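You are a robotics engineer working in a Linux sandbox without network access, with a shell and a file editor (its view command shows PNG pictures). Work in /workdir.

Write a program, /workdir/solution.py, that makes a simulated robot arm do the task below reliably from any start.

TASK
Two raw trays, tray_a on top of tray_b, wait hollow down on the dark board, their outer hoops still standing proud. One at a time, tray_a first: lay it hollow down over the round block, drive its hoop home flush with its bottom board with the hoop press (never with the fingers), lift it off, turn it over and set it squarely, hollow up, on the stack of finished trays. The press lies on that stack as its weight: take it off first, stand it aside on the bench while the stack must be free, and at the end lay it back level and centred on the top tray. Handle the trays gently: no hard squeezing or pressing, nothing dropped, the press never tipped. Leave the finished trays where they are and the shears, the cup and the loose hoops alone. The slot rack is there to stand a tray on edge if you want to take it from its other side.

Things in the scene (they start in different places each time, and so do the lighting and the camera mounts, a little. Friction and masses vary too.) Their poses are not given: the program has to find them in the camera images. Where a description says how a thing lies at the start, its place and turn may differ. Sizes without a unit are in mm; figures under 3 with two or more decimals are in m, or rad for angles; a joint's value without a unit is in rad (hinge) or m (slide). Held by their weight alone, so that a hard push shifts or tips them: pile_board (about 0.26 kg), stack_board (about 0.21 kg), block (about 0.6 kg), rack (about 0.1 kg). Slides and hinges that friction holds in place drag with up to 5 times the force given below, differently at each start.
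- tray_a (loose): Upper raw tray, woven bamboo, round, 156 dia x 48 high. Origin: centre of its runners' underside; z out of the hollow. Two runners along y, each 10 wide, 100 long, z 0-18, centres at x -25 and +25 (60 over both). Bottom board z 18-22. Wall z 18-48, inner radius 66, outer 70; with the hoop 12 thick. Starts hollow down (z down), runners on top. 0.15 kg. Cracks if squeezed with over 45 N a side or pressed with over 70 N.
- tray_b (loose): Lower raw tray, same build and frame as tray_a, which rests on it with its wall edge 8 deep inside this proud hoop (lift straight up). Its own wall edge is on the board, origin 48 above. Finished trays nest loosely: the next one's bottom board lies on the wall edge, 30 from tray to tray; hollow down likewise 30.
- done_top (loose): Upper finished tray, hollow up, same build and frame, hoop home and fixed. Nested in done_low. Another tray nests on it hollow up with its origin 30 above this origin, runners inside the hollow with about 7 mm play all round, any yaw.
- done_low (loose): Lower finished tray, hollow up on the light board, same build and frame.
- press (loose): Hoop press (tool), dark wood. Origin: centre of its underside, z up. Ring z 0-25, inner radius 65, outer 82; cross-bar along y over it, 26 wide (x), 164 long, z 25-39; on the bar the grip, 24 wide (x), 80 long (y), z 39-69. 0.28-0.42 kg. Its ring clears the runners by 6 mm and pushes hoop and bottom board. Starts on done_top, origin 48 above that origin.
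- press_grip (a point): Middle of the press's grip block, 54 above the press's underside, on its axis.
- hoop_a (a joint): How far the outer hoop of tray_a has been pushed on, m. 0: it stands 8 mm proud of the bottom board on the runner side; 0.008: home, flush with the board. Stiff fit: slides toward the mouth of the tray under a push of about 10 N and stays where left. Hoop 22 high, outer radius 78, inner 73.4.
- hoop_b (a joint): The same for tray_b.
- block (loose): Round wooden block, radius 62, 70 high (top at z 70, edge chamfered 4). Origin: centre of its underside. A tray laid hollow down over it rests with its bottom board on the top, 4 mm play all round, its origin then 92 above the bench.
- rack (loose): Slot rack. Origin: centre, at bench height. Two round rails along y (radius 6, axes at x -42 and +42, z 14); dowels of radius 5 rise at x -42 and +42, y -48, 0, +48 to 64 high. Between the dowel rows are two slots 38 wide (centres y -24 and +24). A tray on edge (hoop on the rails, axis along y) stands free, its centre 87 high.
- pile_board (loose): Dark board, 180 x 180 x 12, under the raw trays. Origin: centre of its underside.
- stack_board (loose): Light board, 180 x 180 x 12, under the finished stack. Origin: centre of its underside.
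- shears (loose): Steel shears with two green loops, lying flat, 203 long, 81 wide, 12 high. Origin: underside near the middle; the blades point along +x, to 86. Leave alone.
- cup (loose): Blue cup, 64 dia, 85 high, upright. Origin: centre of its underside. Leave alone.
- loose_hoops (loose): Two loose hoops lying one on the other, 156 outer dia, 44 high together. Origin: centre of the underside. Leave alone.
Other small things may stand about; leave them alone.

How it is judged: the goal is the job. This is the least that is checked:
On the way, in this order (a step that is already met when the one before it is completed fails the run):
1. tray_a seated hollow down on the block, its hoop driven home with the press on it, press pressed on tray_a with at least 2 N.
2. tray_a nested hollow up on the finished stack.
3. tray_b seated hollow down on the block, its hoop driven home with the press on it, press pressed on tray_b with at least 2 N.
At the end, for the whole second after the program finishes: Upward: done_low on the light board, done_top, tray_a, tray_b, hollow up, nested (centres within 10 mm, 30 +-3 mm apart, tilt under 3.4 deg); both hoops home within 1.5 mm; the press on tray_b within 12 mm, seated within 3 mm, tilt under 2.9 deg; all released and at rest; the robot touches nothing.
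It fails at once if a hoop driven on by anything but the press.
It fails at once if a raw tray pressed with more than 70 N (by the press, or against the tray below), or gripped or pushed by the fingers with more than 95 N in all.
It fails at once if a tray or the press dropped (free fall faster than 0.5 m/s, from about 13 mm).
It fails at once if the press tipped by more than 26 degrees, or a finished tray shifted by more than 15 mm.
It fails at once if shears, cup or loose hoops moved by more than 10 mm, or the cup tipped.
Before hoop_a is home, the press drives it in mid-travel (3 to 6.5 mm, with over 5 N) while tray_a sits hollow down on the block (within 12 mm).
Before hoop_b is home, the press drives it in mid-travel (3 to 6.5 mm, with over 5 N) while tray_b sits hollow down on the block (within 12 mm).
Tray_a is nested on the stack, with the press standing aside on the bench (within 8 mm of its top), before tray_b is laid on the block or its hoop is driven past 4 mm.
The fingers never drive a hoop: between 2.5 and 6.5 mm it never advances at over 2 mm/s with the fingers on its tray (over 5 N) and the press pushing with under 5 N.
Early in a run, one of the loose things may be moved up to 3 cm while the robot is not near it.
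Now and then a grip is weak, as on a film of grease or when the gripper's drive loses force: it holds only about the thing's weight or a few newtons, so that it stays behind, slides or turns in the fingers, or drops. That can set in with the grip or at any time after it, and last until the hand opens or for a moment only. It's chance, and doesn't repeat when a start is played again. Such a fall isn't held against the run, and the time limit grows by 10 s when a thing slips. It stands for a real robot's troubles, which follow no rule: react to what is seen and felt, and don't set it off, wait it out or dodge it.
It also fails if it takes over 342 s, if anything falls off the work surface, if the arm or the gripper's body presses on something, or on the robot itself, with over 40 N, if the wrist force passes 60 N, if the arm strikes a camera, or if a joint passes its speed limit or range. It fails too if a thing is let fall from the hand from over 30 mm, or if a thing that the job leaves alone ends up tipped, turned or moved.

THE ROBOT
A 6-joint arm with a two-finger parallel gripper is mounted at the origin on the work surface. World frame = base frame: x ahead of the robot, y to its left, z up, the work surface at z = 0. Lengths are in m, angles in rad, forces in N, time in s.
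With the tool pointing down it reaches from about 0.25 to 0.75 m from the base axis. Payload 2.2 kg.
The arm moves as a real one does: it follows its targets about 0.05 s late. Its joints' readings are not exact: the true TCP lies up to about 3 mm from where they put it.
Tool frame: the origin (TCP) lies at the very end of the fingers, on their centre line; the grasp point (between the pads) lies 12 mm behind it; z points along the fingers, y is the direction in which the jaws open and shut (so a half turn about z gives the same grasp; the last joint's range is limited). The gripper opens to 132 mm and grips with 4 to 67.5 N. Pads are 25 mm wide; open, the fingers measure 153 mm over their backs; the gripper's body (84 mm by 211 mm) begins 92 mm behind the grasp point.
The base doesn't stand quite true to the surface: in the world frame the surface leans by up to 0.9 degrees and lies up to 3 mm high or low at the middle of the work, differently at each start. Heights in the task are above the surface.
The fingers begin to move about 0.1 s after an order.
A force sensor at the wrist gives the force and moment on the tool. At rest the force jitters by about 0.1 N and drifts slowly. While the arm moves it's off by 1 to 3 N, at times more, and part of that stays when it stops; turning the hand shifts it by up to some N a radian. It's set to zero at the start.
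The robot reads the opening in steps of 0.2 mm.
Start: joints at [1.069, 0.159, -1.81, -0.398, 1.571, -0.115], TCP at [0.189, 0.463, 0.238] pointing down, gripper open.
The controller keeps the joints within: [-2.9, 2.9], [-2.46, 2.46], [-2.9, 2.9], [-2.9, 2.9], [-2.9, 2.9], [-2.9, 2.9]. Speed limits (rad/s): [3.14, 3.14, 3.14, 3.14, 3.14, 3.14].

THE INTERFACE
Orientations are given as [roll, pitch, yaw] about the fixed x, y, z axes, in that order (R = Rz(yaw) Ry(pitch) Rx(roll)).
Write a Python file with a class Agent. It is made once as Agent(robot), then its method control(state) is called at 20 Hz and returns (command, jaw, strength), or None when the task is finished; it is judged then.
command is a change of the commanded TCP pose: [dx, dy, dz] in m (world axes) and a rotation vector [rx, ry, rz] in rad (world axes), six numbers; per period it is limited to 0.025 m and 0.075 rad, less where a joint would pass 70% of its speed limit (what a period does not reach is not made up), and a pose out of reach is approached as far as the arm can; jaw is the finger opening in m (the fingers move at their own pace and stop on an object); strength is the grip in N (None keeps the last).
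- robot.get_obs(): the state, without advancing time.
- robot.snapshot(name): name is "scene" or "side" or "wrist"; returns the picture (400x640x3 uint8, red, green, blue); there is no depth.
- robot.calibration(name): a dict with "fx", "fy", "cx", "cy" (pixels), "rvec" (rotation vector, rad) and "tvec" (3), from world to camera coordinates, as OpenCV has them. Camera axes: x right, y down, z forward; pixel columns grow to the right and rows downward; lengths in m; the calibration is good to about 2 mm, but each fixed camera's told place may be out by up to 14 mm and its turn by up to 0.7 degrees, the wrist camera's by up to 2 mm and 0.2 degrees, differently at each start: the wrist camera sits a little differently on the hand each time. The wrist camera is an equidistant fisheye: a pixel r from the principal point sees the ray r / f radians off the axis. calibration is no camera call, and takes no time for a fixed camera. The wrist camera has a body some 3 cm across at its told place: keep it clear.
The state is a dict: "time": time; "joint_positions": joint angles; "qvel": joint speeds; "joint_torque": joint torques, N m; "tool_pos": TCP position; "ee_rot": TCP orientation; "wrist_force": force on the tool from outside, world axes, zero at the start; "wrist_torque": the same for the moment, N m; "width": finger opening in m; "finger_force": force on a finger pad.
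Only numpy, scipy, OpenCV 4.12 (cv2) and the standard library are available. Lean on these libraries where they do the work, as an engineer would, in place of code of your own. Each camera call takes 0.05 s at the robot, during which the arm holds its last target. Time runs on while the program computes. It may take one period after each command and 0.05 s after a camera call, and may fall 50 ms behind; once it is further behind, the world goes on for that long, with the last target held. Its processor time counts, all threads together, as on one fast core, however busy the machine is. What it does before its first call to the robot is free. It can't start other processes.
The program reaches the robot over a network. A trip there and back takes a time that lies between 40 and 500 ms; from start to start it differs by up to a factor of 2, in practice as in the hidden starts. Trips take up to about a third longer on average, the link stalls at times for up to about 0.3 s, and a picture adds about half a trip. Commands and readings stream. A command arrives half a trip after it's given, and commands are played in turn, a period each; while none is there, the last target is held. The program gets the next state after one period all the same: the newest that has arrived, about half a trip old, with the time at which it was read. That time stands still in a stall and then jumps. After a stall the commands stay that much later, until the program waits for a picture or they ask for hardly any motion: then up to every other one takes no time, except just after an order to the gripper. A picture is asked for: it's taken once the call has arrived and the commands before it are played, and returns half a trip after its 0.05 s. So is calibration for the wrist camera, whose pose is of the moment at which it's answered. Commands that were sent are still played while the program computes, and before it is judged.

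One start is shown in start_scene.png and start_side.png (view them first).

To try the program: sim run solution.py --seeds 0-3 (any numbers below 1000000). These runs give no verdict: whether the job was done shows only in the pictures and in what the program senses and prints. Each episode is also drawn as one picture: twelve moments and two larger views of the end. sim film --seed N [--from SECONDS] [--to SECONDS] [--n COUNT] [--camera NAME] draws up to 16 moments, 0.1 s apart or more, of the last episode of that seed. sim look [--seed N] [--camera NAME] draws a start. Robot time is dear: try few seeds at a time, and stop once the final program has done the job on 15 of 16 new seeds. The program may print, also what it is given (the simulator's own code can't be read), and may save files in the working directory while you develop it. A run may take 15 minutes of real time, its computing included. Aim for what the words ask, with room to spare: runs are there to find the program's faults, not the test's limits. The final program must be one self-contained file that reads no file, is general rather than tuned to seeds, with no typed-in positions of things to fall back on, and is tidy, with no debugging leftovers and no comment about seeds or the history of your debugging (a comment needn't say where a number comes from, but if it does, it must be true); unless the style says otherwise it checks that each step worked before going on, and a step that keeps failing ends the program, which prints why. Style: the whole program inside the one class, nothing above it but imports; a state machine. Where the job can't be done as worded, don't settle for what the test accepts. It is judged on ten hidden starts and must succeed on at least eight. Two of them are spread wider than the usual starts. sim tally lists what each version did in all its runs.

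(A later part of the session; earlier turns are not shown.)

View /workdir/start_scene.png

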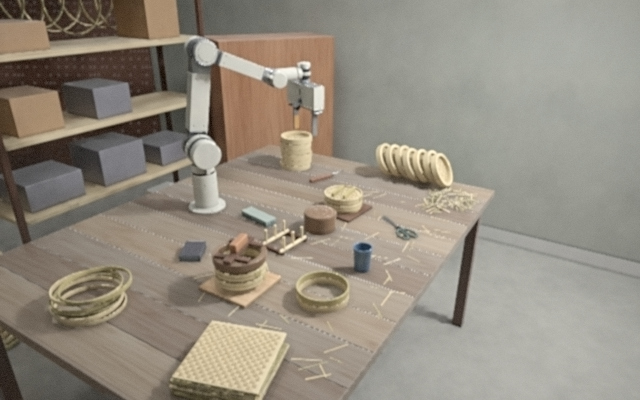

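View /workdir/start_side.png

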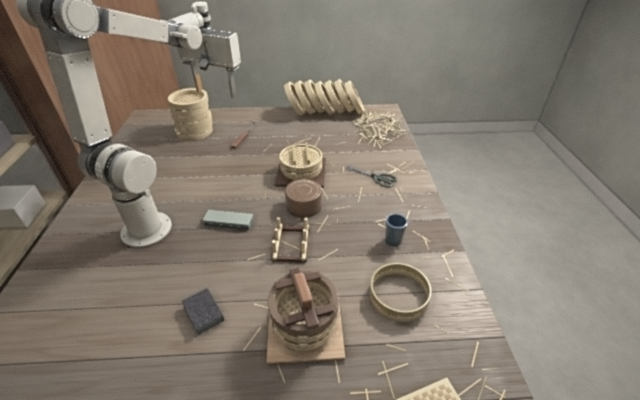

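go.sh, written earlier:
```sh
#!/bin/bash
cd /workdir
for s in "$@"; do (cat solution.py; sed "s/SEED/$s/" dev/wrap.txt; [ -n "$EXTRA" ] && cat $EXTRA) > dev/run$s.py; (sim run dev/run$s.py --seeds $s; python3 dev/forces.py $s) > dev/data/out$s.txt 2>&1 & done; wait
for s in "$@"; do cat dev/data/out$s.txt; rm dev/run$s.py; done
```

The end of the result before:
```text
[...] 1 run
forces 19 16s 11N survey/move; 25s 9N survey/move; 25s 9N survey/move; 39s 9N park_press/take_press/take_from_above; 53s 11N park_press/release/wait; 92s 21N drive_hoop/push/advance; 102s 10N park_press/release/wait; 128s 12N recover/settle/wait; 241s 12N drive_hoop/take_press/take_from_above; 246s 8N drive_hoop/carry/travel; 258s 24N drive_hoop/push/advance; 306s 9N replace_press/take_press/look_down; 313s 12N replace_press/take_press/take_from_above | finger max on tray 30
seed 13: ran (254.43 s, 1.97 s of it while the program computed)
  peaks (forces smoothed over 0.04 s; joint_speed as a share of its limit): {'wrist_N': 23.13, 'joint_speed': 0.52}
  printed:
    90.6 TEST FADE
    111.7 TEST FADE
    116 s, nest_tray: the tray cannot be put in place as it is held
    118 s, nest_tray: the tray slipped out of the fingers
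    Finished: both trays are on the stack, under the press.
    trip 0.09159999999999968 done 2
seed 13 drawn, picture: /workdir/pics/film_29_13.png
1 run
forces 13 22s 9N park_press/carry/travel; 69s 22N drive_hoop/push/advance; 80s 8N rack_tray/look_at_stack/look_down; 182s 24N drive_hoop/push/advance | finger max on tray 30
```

```bash
cd /workdir; cat solution.py
```

```bash
cd /workdir; cat dev/show.py dev/go.sh; ls dev dev/data; sim tally | tail -30
```

```text
from collections import Counter
from itertools import product

import cv2
import numpy as np
from scipy.optimize import linprog
from scipy.spatial.transform import Rotation


class Agent:
    """Drives the hoops of two raw trays home and nests the trays on the finished stack.

    A state machine. Each state is a generator that yields one command a period and returns the
    next state; a failed check raises Fault, which leads to the state `recover`.
    Poses are 4x4 matrices in m. Everything is found with the wrist camera and by touch.
    """

    class Fault(Exception):
        """A step did not work."""

    PERIOD = 0.05
    MAX_TRIES = 5
    TOUCH, MAX_PUSH = 2.2, 53       # wrist forces
    HOME_DEPTH = 0.006              # least travel of the press that counts as the hoop's 8 mm
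    UP = np.array([0.0, 0.0, 1.0])

    # Corners of the area searched for the work and of the area mapped; camera stops (x, y, yaw).
    MID_REACH = 0.45
    REACH = (0.22, -0.56), (0.72, 0.56)
    BENCH = (0.05, -0.7), (0.85, 0.7)
    SWEEP = (0.18, 0.41, -0.2), (0.5, 0.2, 0.1), (0.5, -0.2, -0.1), (0.18, -0.41, 0.2)

    # Arm: shoulder height, upper arm, forearm, wrist link, sideways offset, wrist to TCP.
    LINKS = 0.2472, 0.3709, 0.2933, 0.1676, 0.0572, 0.2614
    JOINT_RANGE = np.array([2.8, 2.35, 2.8, 2.8, 2.86, 2.82])
    BODY = (-0.012, 0, -0.149), (0.047, 0.106, 0.045)       # gripper's body: centre, half size

    # Grips: width of the part held, opening beforehand, force.
    GRIPS = {"press": (0.080, 0.096, 35), "runners": (0.060, 0.076, 28), "rim": (0.012, 0.034, 30)}
    RUN_UP = 0.036                  # straight approach to a grasp

    # Heights of origins above the bench.
    PILE_TOP, STACK_TOP, ON_BLOCK, TRAY_PITCH, TRAY_HEIGHT = 0.090, 0.042, 0.092, 0.030, 0.048

    # Vision: colour channels, cell size of plan views, first picture row that the hand hides.
    RED, YELLOW, GREEN, LIGHT, BAMBOO = range(5)
    CELL = 0.003
    HAND_ROW = 280

    # For `fit`: the spans for a rough guess, and the slack for each way a thing may lie or be held.
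    WIDE = (0.03, 0.02, 0.015, 0.01, 0.006, 0.004, 0.003)
    LEVEL = (0.03, 0.03, 0.005, 0.002, 0.002, 0.3)
    SEATED = (0.03, 0.03, 0.0002, 0.001, 0.001, 0.3)
    FREE = (0.03, 0.03, 0.03, 0.2, 0.2, 0.2)
    IN_HAND = {"press": (0.01, 0.003, 0.005, 0.003, 0.012, 0.003),
               "runners": (0.01, 0.003, 0.005, 0.1, 0.1, 0.03),
               "rim": (0.01, 0.0003, 0.005, 0.2, 0.2, 0.2)}

    # Outlines in mm: a turned profile (r, z), boxes (centre, half size), rods (ends, radius) and
    # rings (centre, radius, side seen from; a negative radius is an inner edge).
    TRAYS = ("pile", "raw", "tray")
    RUNNERS = dict(boxes=[((x, 0, 9), (4.3, 49.5, 9)) for x in (-25, 25)], box_channel=GREEN)
    PROUD_HOOP = dict(rings=[((0, 0, 11), -73.4, -1)], ring_channel=BAMBOO)
    WALL_EDGE = dict(rings=[((0, 0, 48), -66, 1)], ring_channel=BAMBOO)
    SHAPES = {
        "raw": dict(profile=[(77.5, 10.5), (78.4, 12), (78, 30), (70, 48)], channel=YELLOW,
                    **PROUD_HOOP, **RUNNERS),
        "pile": dict(profile=[(77.5, 10.5), (78.4, 12), (78, 60), (70, 78)], channel=YELLOW,
                     **PROUD_HOOP, **RUNNERS),
        "tray": dict(profile=[(77.4, 18.5), (78.4, 20), (78.3, 38), (77.2, 39.5), (70, 48)], channel=YELLOW,
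                     **WALL_EDGE, **RUNNERS),
        "stack": dict(profile=[(78, -10), (78.3, 38), (77.2, 39.5), (70, 48)], channel=YELLOW, **WALL_EDGE),
        "disc": dict(profile=[(72, 15), (78, 20), (78, 40), (72, 45)], channel=YELLOW),
        "press": dict(profile=[(82, 0), (82, 25)], channel=RED, box_channel=RED,
                      boxes=[((0, 0, 32), (13, 82, 7)), ((0, 0, 54), (12, 40, 15)),
                             ((0, 47.5, 31), (54, 9, 6)), ((0, -47.5, 31), (54, 9, 6))]),
        "rack": dict(rods=[((x, -70, 14), (x, 70, 14), 6) for x in (-42, 42)], channel=BAMBOO,
                     rings=[((x, y, 64), 5, 1) for x in (-42, 42) for y in (-48, 0, 48)],
                     boxes=[((0, y, 4), (36, 6, 4)) for y in (-62, 62)],
                     ring_channel=BAMBOO, box_channel=RED),
    }

    def __init__(self, robot):
        cv2.setNumThreads(1)
        self.robot = robot
        self.at = {}                # poses of press, block, rack, cup, pile, stack (its top tray), tray
        self.levels = {}            # points of the bench, found by touch
        self.plane = np.zeros(3)    # bench height and slopes
        self.done = 0               # trays nested so far
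        self.home = False           # the hoop of the tray in work is home
        self.parked = False         # the press stands aside
        self.stack_seen = False     # the stack's pose is fresh
        self.felt = {}              # whether a thing's height is known by touch
        self.thing = None           # what is being handled: "press" or "tray"
        self.grip = None            # by which part
        self.held = None            # its pose in the tool frame while it is in the hand
        self.slid = False           # it may have moved in the fingers since they closed
        self.jaw, self.strength = 0.02, 10
        self.trips = []             # network round trips measured
        self.failed = None          # the state that failed last
        self.failures = Counter()
        self.machine = self.run()

    def control(self, state):
        self.state = state
        command = next(self.machine, None)
        return None if command is None else (command, self.jaw, self.strength)

    def run(self):
        state = self.start
        while state:
            try:
                state = yield from state()
            except self.Fault as fault:
                print(f"{self.state['time']:.0f} s, {state.__name__}: {fault}")
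                self.failures[state, self.done] += 1
                if self.failures[state, self.done] >= self.MAX_TRIES:
                    print(f"Stopping: {state.__name__} keeps failing ({fault}).")
                    return
                self.failed, state = state, self.recover
        print("Finished: both trays are on the stack, under the press.")

    def check(self, condition, complaint):
        if not condition:
            raise self.Fault(complaint)

    # ------------------------------------------------------------------ states

    def next_job(self):
        """The state that follows from how things lie now."""
        if not self.level(self.at["press"]):
            return self.park_press
        if self.done == 2:
            return self.replace_press
        if self.on_block() and not self.home:
            return self.drive_hoop
        if not self.parked:
            return self.park_press
        tray = self.at["tray"]
        if self.home and tray[2, 2] > -0.4:
            return self.nest_tray
        if self.on_block() and abs(tray[:3, 1] @ self.at["rack"][:3, 1]) > 0.9:
            return self.rack_tray
        return self.lay_tray

    def start(self):
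        """Read the lens and the camera's place on the hand."""
        self.target = self.tool()       # the commanded pose
        lens = yield from self.settle()
        self.focal, self.principal = np.array([[lens["fx"], lens["fy"]], [lens["cx"], lens["cy"]]])
        camera = self.pose(lens["tvec"])
        camera[:3, :3] = Rotation.from_rotvec(lens["rvec"]).as_matrix()
        self.mount = np.linalg.inv(camera @ self.tool())
        return self.survey

    def survey(self):
        """Sweep the camera over the bench and find everything roughly."""
        self.overview, sag = [], []
        aside = 0.03 * (0, 2, -2, 1, -1)[self.failures[self.survey, 0]]      # glare moves with the view
        for x, y, yaw in self.SWEEP:
            yield from self.move(self.pose((x, y + aside, 0.34), "zx", (yaw, np.pi)))
            self.overview.append((yield from self.look()))
            sag.append(self.state["tool_pos"] - self.target[:3, 3])
        self.target = self.shifted(self.target, np.mean(sag, 0))
        for name, height in (("rack", 0), ("block", 0), ("pile", self.PILE_TOP),
                             ("press", self.STACK_TOP + self.TRAY_HEIGHT)):
            self.at[name], support = self.search(name, self.overview, height, *self.REACH)
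            self.check(support > (0.5 if name == "block" else 0.3), f"the {name} is not seen")
        grid, maps, _ = self.plan_view(self.overview, *self.BENCH, 0.06)
        blue = cv2.blur(-maps[..., self.YELLOW] - 1.2 * maps[..., self.RED], (15, 15))
        if blue.max() > 0.35:       # else the cup stands beyond the area worked in
            self.at["cup"] = self.lying(grid.reshape(-1, 3)[blue.argmax()], 0, 0)
        self.at["stack"] = self.lying(self.at["press"][:2, 3], self.STACK_TOP, 0)
        self.at["tray"] = self.at["pile"]
        self.spot = self.free_spot()
        return self.calibrate

    def calibrate(self):
        """Two looks at the press, the hand turned between them, correct the camera's told place."""
        T = self.at["press"]
        yaw = self.angles(T @ self.choose(self.press_grasps(), T))[0]
        views = []
        for turn in (np.copysign(1.6, np.arctan2(T[1, 3], T[0, 3]) - yaw), 0):
            views.append((yield from self.look_down(T, yaw + turn)))
            T = self.find_again("press", T, views[-1])
        a, b = (self.fit("press", T, [view], self.SEATED)[0][:2, 3] for view in views)
        error = np.linalg.solve((views[0]["tool"] - views[1]["tool"])[:2, :2], a - b)
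        self.check(np.linalg.norm(error) < 0.006, "the two looks at the press disagree")
        self.mount[:2, 3] -= error
        self.at["press"], self.at["stack"] = T, self.shifted(T, -self.UP * self.TRAY_HEIGHT)
        return self.park_press

    def park_press(self):
        """Stand the press aside on the bench."""
        if self.held is None:
            yield from self.take_press()
            self.learn_bench("stack", self.at["press"], self.stack_height() + self.TRAY_HEIGHT)
        goal = self.lying(self.spot, 0, self.carry_yaw(self.spot))
        yield from self.carry(goal)
        yield from self.lower(goal, doubt=0.005 if "spot" in self.levels else 0.01)
        self.felt["press"] = self.learn_bench("spot", self.at["press"], 0)
        yield from self.release()
        self.parked = True
        return self.next_job()

    def lay_tray(self):
        """Take the tray by its runners and lay it over the block, runners in line with the rack."""
        if self.held is None:
            self.thing, T = "tray", self.at["tray"]
            self.check(T[2, 2] < 0.3, "the raw tray lies with its runners underneath")
            view = yield from self.look_down(T, self.angles(T @ self.choose(self.runner_grasps(), T))[0])
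            T = self.at["tray"] = self.find_again(self.kind(), T, view)
            yield from self.take_from_above(self.choose(self.runner_grasps(), T), "runners")
            if np.linalg.norm((T - self.at["pile"])[:2, 3]) < 0.04 and self.learn_bench(
                    "pile", self.at["tray"], self.PILE_TOP - self.done * self.TRAY_PITCH):
                self.at["pile"] = T
        yaw = self.nearest_yaw(self.yaw_of(self.at["rack"]), self.yaw_of(self.at["tray"]))
        goal = self.lying(self.at["block"][:2, 3], self.ON_BLOCK, yaw, down=True)
        aside = min((s * goal[:3, 0] for s in (-0.165, 0.165)),
                    key=lambda d: abs(np.linalg.norm(goal[:2, 3] + d[:2]) - 0.42))
        view = yield from self.carry(goal, aside)
        block, support = self.fit_block(self.at["block"], [view])
        self.check(support > 0.4, "the block is not seen")
        self.at["block"] = block
        yield from self.lower(self.lying(block[:2, 3], self.ON_BLOCK, yaw, down=True), entry=0.026)
        self.felt["tray"] = self.learn_bench("block", self.at["tray"], self.ON_BLOCK)
        yield from self.release()
        view = yield from self.look_down(self.at["tray"])
        self.at["tray"], support = self.fit(self.kind(), self.at["tray"], [view], self.SEATED)
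        self.check(support > 0.45 and self.on_block(), "the tray is not seated on the block")
        return self.next_job()

    def drive_hoop(self):
        """Push the press down on the hoop until the hoop has slid to its stop."""
        if self.held is None:
            yield from self.take_press()
        xy = self.at["tray"][:2, 3]
        goal = self.lying(xy, self.ON_BLOCK - 0.010, self.carry_yaw(xy))
        yield from self.carry(goal)
        yield from self.lower(goal, entry=0.010, give=0.008)
        head_start = max(goal[2, 3] - self.at["press"][2, 3], 0)
        self.strength = 60
        views = [(yield from self.look())]
        yield from self.push(self.HOME_DEPTH - head_start)
        views.append((yield from self.look()))
        felt = (views[0]["tool"] - views[1]["tool"])[2, 3]
        before, after = (self.fit("press", view["tool"] @ self.held, [view])[0] for view in views)
        slip = felt - (before - after)[2, 3]
        if slip > 0.0025:
            self.held, self.slid, felt = self.pose((0, 0, -slip)) @ self.held, True, felt - slip
        yield from self.move(views[0]["tool"], 0.02)
        self.strength = self.GRIPS["press"][2]
        self.check(head_start + felt > self.HOME_DEPTH, "the hoop is not home")
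        self.home = True
        return self.park_press

    def rack_tray(self):
        """First quarter turn: lift the tray off the block and stand it on edge in the rack."""
        if self.held is None:
            if not self.stack_seen:
                yield from self.look_at_stack()
            self.thing, T = "tray", self.at["tray"]
            rack = self.lying(self.at["rack"][:2, 3], 0, self.yaw_of(self.at["rack"]))
            self.at["rack"] = self.find_again("rack", rack, (yield from self.look_down(rack)))
            self.slot = self.choose_slot()
            mouth = (self.at["rack"] @ self.slot)[:3, 2]
            view = yield from self.look_down(T, np.arctan2(-mouth[1], -mouth[0]))
            T, support = self.fit("tray", T, [view], self.SEATED)
            self.check(support > 0.45, "the tray is not seen on the block")
            self.at["tray"] = self.facing(T, mouth)
            yield from self.take_from_above(self.runner_grasp(np.pi / 4), "runners")
        view = yield from self.carry(self.at["rack"] @ self.slot)
        self.at["rack"] = self.find_again("rack", self.at["rack"], view)
        yield from self.lower(self.at["rack"] @ self.slot, entry=0.045, doubt=0.006)
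        yield from self.release()
        return self.nest_tray

    def nest_tray(self):
        """Second quarter turn: take the tray by its rim and set it hollow up on the stack."""
        if self.held is None:
            if not self.stack_seen:
                yield from self.look_at_stack()
            yield from self.take_by_rim()
        goal = self.nest_pose()
        aside = (self.at["rack"] - goal)[:3, 3] * (1, 1, 0)
        yield from self.carry(goal, 0.16 * aside / np.linalg.norm(aside))
< truncated lines 287-968 >
...iews, height, low, high, tries=5):
        """Find a thing lying level with its centre between two corners: (pose, support)."""
        down = kind in self.TRAYS
        ticks = np.arange(-30, 31) * self.CELL
        x, y = np.meshgrid(ticks * 1000, ticks * 1000, indexing="ij")
        channel, z, _ = self.pattern(kind, x, y)
        grid, maps, _ = self.plan_view(views, np.add(low, ticks[0]), np.add(high, ticks[-1]),
                                       height + (-z if down else z))
        picture = np.ascontiguousarray(maps[..., channel].clip(-0.08, 0.3))
        yaws = [0] if kind == "block" else np.arange(0, np.pi, np.pi / 24)
        scores = []
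        for yaw in yaws:
            c, s = np.cos(yaw), np.sin(yaw)
            template = self.pattern(kind, c * x + s * y, c * y - s * x)[2].astype(np.float32)
            scores.append(cv2.matchTemplate(picture, cv2.GaussianBlur(template, (0, 0), 0.8),
                                            cv2.TM_CCOEFF_NORMED))
        scores, found = np.array(scores), []
        for _ in range(tries):
            k, i, j = np.unravel_index(scores.argmax(), scores.shape)
            T = self.lying(grid[i + 30, j + 30], height, yaws[k], down)
            nearest = [max(views, key=lambda view: self.view_quality(view, T))]
            T, support = self.fit_block(T, nearest) if kind == "block" else self.fit(kind, T, nearest)
            found.append((support + scores[k, i, j], T, support))
            scores[:, max(i - 12, 0):i + 13, max(j - 12, 0):j + 13] = -1
        return max(found, key=lambda f: f[0])[1:]

    def view_quality(self, view, T):
        """Higher for a view that shows more of a thing's surroundings, from nearer."""
        seen = self.sample(view, self.box_points(self.middle(T), (0.07, 0.07, 0))[None])[1]
        return seen.mean() - 2 * np.linalg.norm((view["camera"] - T)[:3, 3])

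    def outline(self, kind, eye):
        """Outline of a thing seen from `eye`, in its own frame: points, outward normals, channels."""
        shape, eye, parts = self.SHAPES[kind], eye * 1000, []

        def add(points, tangent, inside, channel):
            normal = np.cross(points - eye, tangent)
            normal *= np.sign((normal * (points - inside)).sum(1))[:, None]
            normal /= np.linalg.norm(normal, axis=1)[:, None] + 1e-9
            parts.append(np.c_[points, normal, np.full(len(points), channel)])

        if "profile" in shape:
            r, z = np.array(shape["profile"], float).T
            a = np.linspace(0, 2 * np.pi, 90, endpoint=False)
            c, s = np.cos(a), np.sin(a)
            spread = (r - (c * eye[0] + s * eye[1])[:, None]) / (abs(z - eye[2]) + 1e-6)
            k = spread.argmax(1)
            add(np.c_[r[k] * c, r[k] * s, z[k]], np.c_[-s, c, 0 * c], np.c_[0 * c, 0 * c, z[k]],
                shape["channel"])
        for centre, radius, facing in shape.get("rings", ()):
            if facing * (eye[2] - centre[2]) > 0.4 * np.linalg.norm(eye):
                a = np.linspace(0, 2 * np.pi, 12 + int(abs(radius) * 0.7), endpoint=False)
                spoke = np.c_[np.cos(a), np.sin(a), 0 * a]
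                points = centre + radius * spoke
                add(points, np.cross(spoke, (0, 0, 1)), points - spoke, shape["ring_channel"])
        for a, b, radius in shape.get("rods", ()):
            line, along = np.linspace(a, b, 22)[1:-1], np.subtract(b, a)
            across = np.cross(line - eye, along)
            across *= radius / (np.linalg.norm(across, axis=1)[:, None] + 1e-9)
            for side in (-1, 1):
                add(line + side * across, along, line, shape["channel"])
        boxes = np.array(shape.get("boxes", ()), float)
        if kind in self.TRAYS and eye[2] > -40:
            boxes = ()
        for centre, half in boxes:
            for i, j, k in ((0, 1, 2), (1, 0, 2)):
                for u, v in product((-1, 1), repeat=2):
                    if (u * (eye[j] - centre[j]) > half[j]) != (v * (eye[k] - centre[k]) > half[k]):
                        steps = np.arange(2.5 - half[i], half[i] - 2, 5)
                        points = np.tile(centre, (len(steps), 1))
                        points[:, i] += steps
                        points[:, [j, k]] += u * half[j], v * half[k]
                        add(points, np.eye(3)[i], centre, shape["box_channel"])
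        parts = np.vstack(parts)
        for centre, half in boxes:
            ray = parts[:, :3] + 2 * parts[:, 3:6] - eye + 1e-9
            a, b = (centre - half - eye) / ray, (centre + half - eye) / ray
            parts = parts[np.minimum(a, b).max(1) > np.maximum(a, b).min(1)]
        return parts[:, :3] / 1000, parts[:, 3:6], parts[:, 6].astype(int)

    def edge_offsets(self, kind, T, view, span):
        """For each visible outline point: place, normal, distance to the edge seen, its strength."""
        points, normals, channel = self.outline(kind, self.apply(np.linalg.inv(T), view["camera"][:3, 3]))
        levers, normals = points @ T[:3, :3].T, normals @ T[:3, :3].T
        pitch = 0.5 * np.linalg.norm(T[:3, 3] - view["camera"][:3, 3]) / self.focal[0]
        n = int(span / pitch) + 5
        steps = np.arange(-n, n + 1) * pitch
        maps, seen = self.sample(view, (levers + T[:3, 3])[:, None] + normals[:, None] * steps[:, None])
        rows = np.arange(len(points))
        colour, light = maps[rows, :, channel], maps[..., self.LIGHT]
        drop = np.tanh((colour[:, :-8] - colour[:, 8:]).clip(0) / 0.15)
        response = drop * (0.5 + np.tanh(abs(light[:, 3:-5] - light[:, 5:-3]) / 0.2))
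        k = (response * (1 - 0.3 * (steps[4:-4] / steps[-5]) ** 2))[:, 1:-1].argmax(1) + 1
        a, b, c = response[rows, k - 1], response[rows, k], response[rows, k + 1]
        offset = steps[k + 4] + pitch * (0.5 * (c - a) / np.maximum(2 * b - a - c, 1e-6)).clip(-1, 1)
        keep = seen.all(1)
        return np.c_[levers + T[:3, 3], normals, offset, ((b - 0.06) / 0.15).clip(0, 1)][keep]

    def fit(self, kind, guess, views, slack=LEVEL, about=None, spans=(0.012, 0.008, 0.005, 0.004, 0.003, 0.003)):
        """Fit the outline to the pictures: (pose, share of the outline that lies on an edge).

        slack: how far the pose may be from the guess, as three shifts and three turns in the frame
        `about` (by default world axes at the thing); spans: how far edges are sought in each round.
        """
        about = self.pose(guess[:3, 3]) if about is None else about
        local, change = np.linalg.inv(about) @ guess, np.eye(4)
        T, prior = guess, 1 / np.array(slack) ** 2
        for span in spans:
            rows = np.vstack([self.edge_offsets(kind, T, view, span) for view in views])
            if len(rows) < 25:
                return guess, 0.0
            levers = self.apply(np.linalg.inv(about), rows[:, :3]) - change[:3, 3]
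            normals, offset, strength = rows[:, 3:6] @ about[:3, :3], rows[:, 6], rows[:, 7]
            J = np.c_[normals, np.cross(levers, normals)]
            back = np.r_[-change[:3, 3], self.turn_between(change, np.eye(4))]
            step = np.zeros(6)
            for scale in (span, span / 2, span / 4, span / 4):
                w = strength / (1 + ((offset - J @ step) / scale) ** 2) / 0.002 ** 2
                step = np.linalg.solve(J.T * w @ J + np.diag(prior), J.T @ (w * offset) + prior * back)
            change[:3, 3] += step[:3]
            change[:3, :3] = Rotation.from_rotvec(step[3:]).as_matrix() @ change[:3, :3]
            T = about @ change @ local
        return T, np.mean(strength * (abs(offset - J @ step) < 0.0015))

    def fit_block(self, guess, views):
        """Centre of the circles turned into the block's top, near the guess: (pose, support)."""
        xy = guess[:2, 3]
        grid, maps, _ = self.plan_view(views, xy - 0.11, xy + 0.11, 0.0695, cell=0.001)
        field = 0
        for channel in (self.RED, self.LIGHT):
            gx, gy = np.gradient(maps[..., channel])
            field = field + (gx + 1j * gy) ** 2 / (gx ** 2 + gy ** 2 + 0.006 ** 2)
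        x, y = np.mgrid[-66:67, -66:67]
        r = np.hypot(x, y)
        rings = sum(np.exp(-((r - radius) / 2.2) ** 2) for radius in (27.5, 50, 60))
        kernel = rings * np.exp(2j * np.arctan2(y, x)) / rings.sum()
        score = cv2.matchTemplate(*(np.dstack([a.real, a.imag]).astype(np.float32)
                                    for a in (field, kernel)), cv2.TM_CCORR)
        weight = (score - 0.85 * score.max()).clip(0) + 1e-12
        centre = np.average(grid[66:-66, 66:-66].reshape(-1, 3), 0, weight.ravel())
        return self.lying(centre, 0, 0), float(score.max())

    def best_fit(self, kind, guesses, views, slack, good=0.75, **options):
        """The best of the fits from several guesses; stops at the first good one."""
        best = guesses[0], 0.0
        for guess in guesses:
            best = max(best, self.fit(kind, guess, views, slack, **options), key=lambda f: f[1])
            if best[1] > good:
                break
        return best

    def leanings(self, T, tilts, count):
        """The pose itself, and tipped about its middle by each tilt in several directions."""
        c = self.middle(T)
        return [T] + [self.pose(c, "zxz", (a, tilt, -a)) @ self.shifted(T, -c)
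                      for tilt, a in product(tilts, np.linspace(0, 2 * np.pi, count, endpoint=False))]

    def fit_held(self, view):
        """Pose of the held thing in the tool frame, allowing that it slid or turned in the fingers."""
        self.check(self.holding(), f"the {self.thing} slipped out of the fingers")
        tool, kind, rim = view["tool"], self.kind(), self.grip == "rim"
        T = tool @ self.held
        guesses = [T] + [self.shifted(T, -self.UP * d) for d in (0.008, 0.016)]
        if rim:
            turns = product("xy", (0.15, -0.15, 0.3, -0.3, 0.5, -0.5, 0.7, -0.7))
        else:       # it can only swing about the jaws' axis, toward hanging
            x, _, z = self.middle(self.held)
            swing = np.arctan2(-tool[2, 0], -tool[2, 2]) - np.arctan2(x, z)
            turns = [("y", np.copysign(a, swing)) for a in np.arange(0.15, abs(swing) + 0.2, 0.15) if abs(swing) > 0.45]
        guesses += [tool @ self.pose(axes=axis, angles=(a,)) @ self.held for axis, a in turns]
        loose, support = self.best_fit(kind, guesses, [view], self.IN_HAND[self.grip], good=0.68, about=tool)
        self.check(support > 0.4, f"the {self.thing} is not seen in the hand")
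        unmoved = (T - loose)[2, 3] < 0.004 and np.linalg.norm(self.turn_between(T, loose)) < 0.08
        self.slid |= not unmoved
        if unmoved and not rim and not self.slid:     # depth and tilt are then known better from the touch
            loose = self.fit(kind, T, [view], (0.01, 0.01, 0.0001, 0.001, 0.001, 0.005), about=tool)[0]
        return np.linalg.inv(tool) @ loose

    def find_press(self, views, low, high):
        """Find the press at any height, level or leaning: (pose, support)."""
        starts = [self.search("press", views, height, low, high, 1) for height in np.arange(0, 0.16, 0.03)]
        starts = [T for T, _ in sorted(starts, key=lambda f: -f[1])]
        guesses = starts + [T for start in starts[:2] for T in self.leanings(start, (0.35,), 6)[1:]]
        return self.best_fit("press", guesses, views, self.FREE, good=0.6, spans=self.WIDE)

    def find_tray(self, views, low, high):
        """Find the tray in work, whichever way up it lies or leans: (pose, support)."""
        x, y, z = np.meshgrid(np.arange(low[0], high[0], 0.008), np.arange(low[1], high[1], 0.008),
                              np.arange(0.02, 0.16, 0.012))
        points = np.stack([x, y, z], -1).reshape(len(x), -1, 3)
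        depths = []
        for view in views:      # how far each point lies inside a patch of bamboo colour
            patch = (cv2.blur(view["maps"][..., self.YELLOW], (5, 5)) > 0.07) | (view["mask"] == 0)
            pixels = self.project(view, points)
            inside = cv2.distanceTransform(patch.astype(np.uint8), cv2.DIST_L2, 5) * view["mask"]
            depths.append(cv2.remap(inside, pixels, None, cv2.INTER_LINEAR) / self.focal[0]
                          * np.linalg.norm(points - view["camera"][:3, 3], axis=2))
        points, score = points.reshape(-1, 3), np.sqrt(depths).sum(0).ravel()
        score[self.in_other_trays(points, 0.075)] = 0
        found = [(self.at["tray"], 0.0)]
        for _ in range(3):
            centre = points[score.argmax()]
            score[np.linalg.norm((points - centre)[:, :2], axis=1) < 0.06] = 0
            guesses = self.leanings(self.pose(centre - self.UP * 0.03), (0.45, 0.95, 1.45), 6)
            disc = self.best_fit("disc", guesses, views, self.FREE, spans=self.WIDE)[0]
            T, support = self.fit(self.kind(), self.which_way_up(disc, views), views, self.FREE)
            board = self.apply(T, self.box_points((0, 0, 0.02), (0.04, 0.04, 0)))[None]
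            solid = np.mean([np.mean((maps[..., self.YELLOW] > 0.05) | ~seen)
                             for maps, seen in (self.sample(view, board) for view in views)])
            if solid > 0.8 and not self.in_other_trays(self.middle(T)[None], 0.04)[0]:
                found.append((T, support))
                if support > 0.55:
                    break
        return max(found, key=lambda f: f[1])

    def in_other_trays(self, points, radius):
        """Which points lie within the finished stack or the raw tray still waiting."""
        inside = False
        for name, top in (("stack", self.stack_height() + 0.046), ("pile", 0 if self.done else 0.048)):
            xy = self.at[name][:2, 3]
            inside |= (np.linalg.norm(points[:, :2] - xy, axis=1) < radius) & (points[:, 2] < self.bench(xy) + top)
        return inside

    def which_way_up(self, disc, views):
        """The tray's pose from its bare outline, by whether and where the greenish runners show."""
        eye = np.mean([view["camera"][:3, 3] for view in views], 0)
        flip = self.pose((0, 0, 0.06), "y", (np.pi,))
        if disc[:3, 2] @ (eye - self.middle(disc)) > 0:
            disc = disc @ flip
        lines = np.array([[(x, y, 0.002) for y in np.linspace(-0.04, 0.04, 17)]
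                          for x in (-0.025, 0.025, -0.043, 0, 0.043)])
        best, least = disc @ flip, 0.02
        for side, yaw in product((disc, disc @ flip), np.arange(0, np.pi, np.pi / 24)):
            T, contrast = side @ self.pose(axes="z", angles=(yaw,)), []
            for view in views:
                ray = self.middle(T) - view["camera"][:3, 3]
                maps, seen = self.sample(view, self.apply(T, lines))
                if T[:3, 2] @ ray > 0.2 * np.linalg.norm(ray) and seen.mean() > 0.9:
                    green = np.median(maps[..., self.GREEN], axis=1)
                    contrast.append(green[:2].min() - green[2:].mean())
            if contrast and np.mean(contrast) > least:
                best, least = T, np.mean(contrast)
        return best
```

```text
import sys,pickle; sys.path.insert(0,'/workdir')
from solution import *
from util import *
def load(s):
    D=pickle.load(open(f'/workdir/dev/data/r_{s}.pkl','rb'));A=Agent(None);A.focal=D['focal'];A.principal=D['principal']
    A.SHAPES['block']=dict(profile=[(62,0),(62,66),(58,70)],channel=0)
    def view(i):
        v=D['V'][i];A.mount=v['mount'];A.plane=v['plane'];A.at=dict(v['at']);A.done=v['done'];A.home=v['home'];A.thing=v['thing'];A.held=v['held'];w=A.make_view(v['im'],v['tool'],v['width']);w['im']=v['im'];return w
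    return A,D,view
if __name__=='__main__':
    A,D,view=load(sys.argv[1]);t0,t1=(map(float,sys.argv[2:4]) if len(sys.argv)>2 else (8,999));I=[]
    F=[f for f in D['F'] if t0<=f[0]<=t1]
    for n,(t,kind,g,T,sup,ids) in enumerate(F):
        same=[f for f in F if f[:2]==(t,kind)]
        if len(same)>6 and F[n] is not same[-1]: continue
        print('%.1f'%t,kind,ids,T[:3,3]*1000,'d',(T-g)[:3,3]*1000,np.degrees(A.turn_between(g,T)),'%.2f'%sup)
        if F[n] is not same[-1]: continue
        v=view(ids[-1]);o=draw(A,v['im'],v,kind,T,360);cv2.putText(o,'%.0f %s %.2f'%(t,kind,sup),(4,16),0,.55,(0,0,255),2);I.append(o)
    sheet(I,5)
#!/bin/bash
cd /workdir
for s in "$@"; do (cat solution.py; sed "s/SEED/$s/" dev/wrap.txt; [ -n "$EXTRA" ] && cat $EXTRA) > dev/run$s.py; (sim run dev/run$s.py --seeds $s; python3 dev/forces.py $s) > dev/data/out$s.txt 2>&1 & done; wait
for s in "$@"; do cat dev/data/out$s.txt; rm dev/run$s.py; done
dev:
a1.py
a2.py
a3.py
d1.txt
d2.txt
data
drop.txt
ed.py
ex1.py
ex2.py
find.txt
forces.py
go.sh
head.txt
head0.txt
mid.txt
mock.py
motion.txt
run.py
show.py
t1.py
t2.py
t3.py
t4.py
t5.py
t6.py
t7.py
t8.py
tr.py
util.py
v0.py
v1.py
vision.txt
with_notes.py
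wrap.txt

dev/data:
ex1_13751933.pkl
out13.txt
out14.txt
out15.txt
out19.txt
out2.txt
out24.txt
out26.txt
out28.txt
out3.txt
out4.txt
out5.txt
out6.txt
out7.txt
out8.txt
r_0.pkl
r_1.pkl
r_13.pkl
r_14.pkl
r_15.pkl
r_19.pkl
r_2.pkl
r_24.pkl
r_26.pkl
r_28.pkl
r_3.pkl
r_4.pkl
r_5.pkl
r_6.pkl
r_7.pkl
r_8.pkl
s1.pkl
s2.pkl
s3.pkl
s4.pkl
s5.pkl
s6.pkl
s7.pkl
s8.pkl
versions 1-11: 18 runs
version 12, dev/run2.py: 1 runs, on seeds 2; peak wrist force 24 N, highest fall 0 mm, largest shift of a thing to be left alone 0 mm
version 13, dev/run7.py: 1 runs, on seeds 7; peak wrist force 22 N, highest fall 64 mm, largest shift of a thing to be left alone 6 mm
version 14, dev/run6.py: 1 runs, on seeds 6; peak wrist force 24 N, highest fall 44 mm, largest shift of a thing to be left alone 9 mm
version 15, dev/run24.py: 1 runs, on seeds 24; peak wrist force 22 N, highest fall 0 mm, largest shift of a thing to be left alone 1 mm
version 16, dev/run14.py: 1 runs, on seeds 14; peak wrist force 21 N, highest fall 0 mm, largest shift of a thing to be left alone 1 mm
version 17, dev/run15.py: 1 runs, on seeds 15; peak wrist force 21 N, highest fall 0 mm, largest shift of a thing to be left alone 1 mm
version 18, dev/run8.py: 1 runs, on seeds 8; peak wrist force 21 N, highest fall 40 mm, largest shift of a thing to be left alone 17 mm
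version 19, dev/run19.py: 1 runs, on seeds 19; peak wrist force 60 N, highest fall 68 mm, largest shift of a thing to be left alone 2 mm
version 20, dev/run28.py: 1 runs, on seeds 28; peak wrist force 25 N, highest fall 0 mm, largest shift of a thing to be left alone 0 mm
version 21, dev/run26.py: 1 runs, on seeds 26; peak wrist force 22 N, highest fall 0 mm, largest shift of a thing to be left alone 10 mm
version 22, dev/run13.py: 1 runs, on seeds 13; peak wrist force 23 N, highest fall 4 mm, largest shift of a thing to be left alone 3 mm
version 23, dev/run19.py: 1 runs, on seeds 19; peak wrist force 24 N, highest fall 67 mm, largest shift of a thing to be left alone 17 mm
The program as it stands hasn't run.
```

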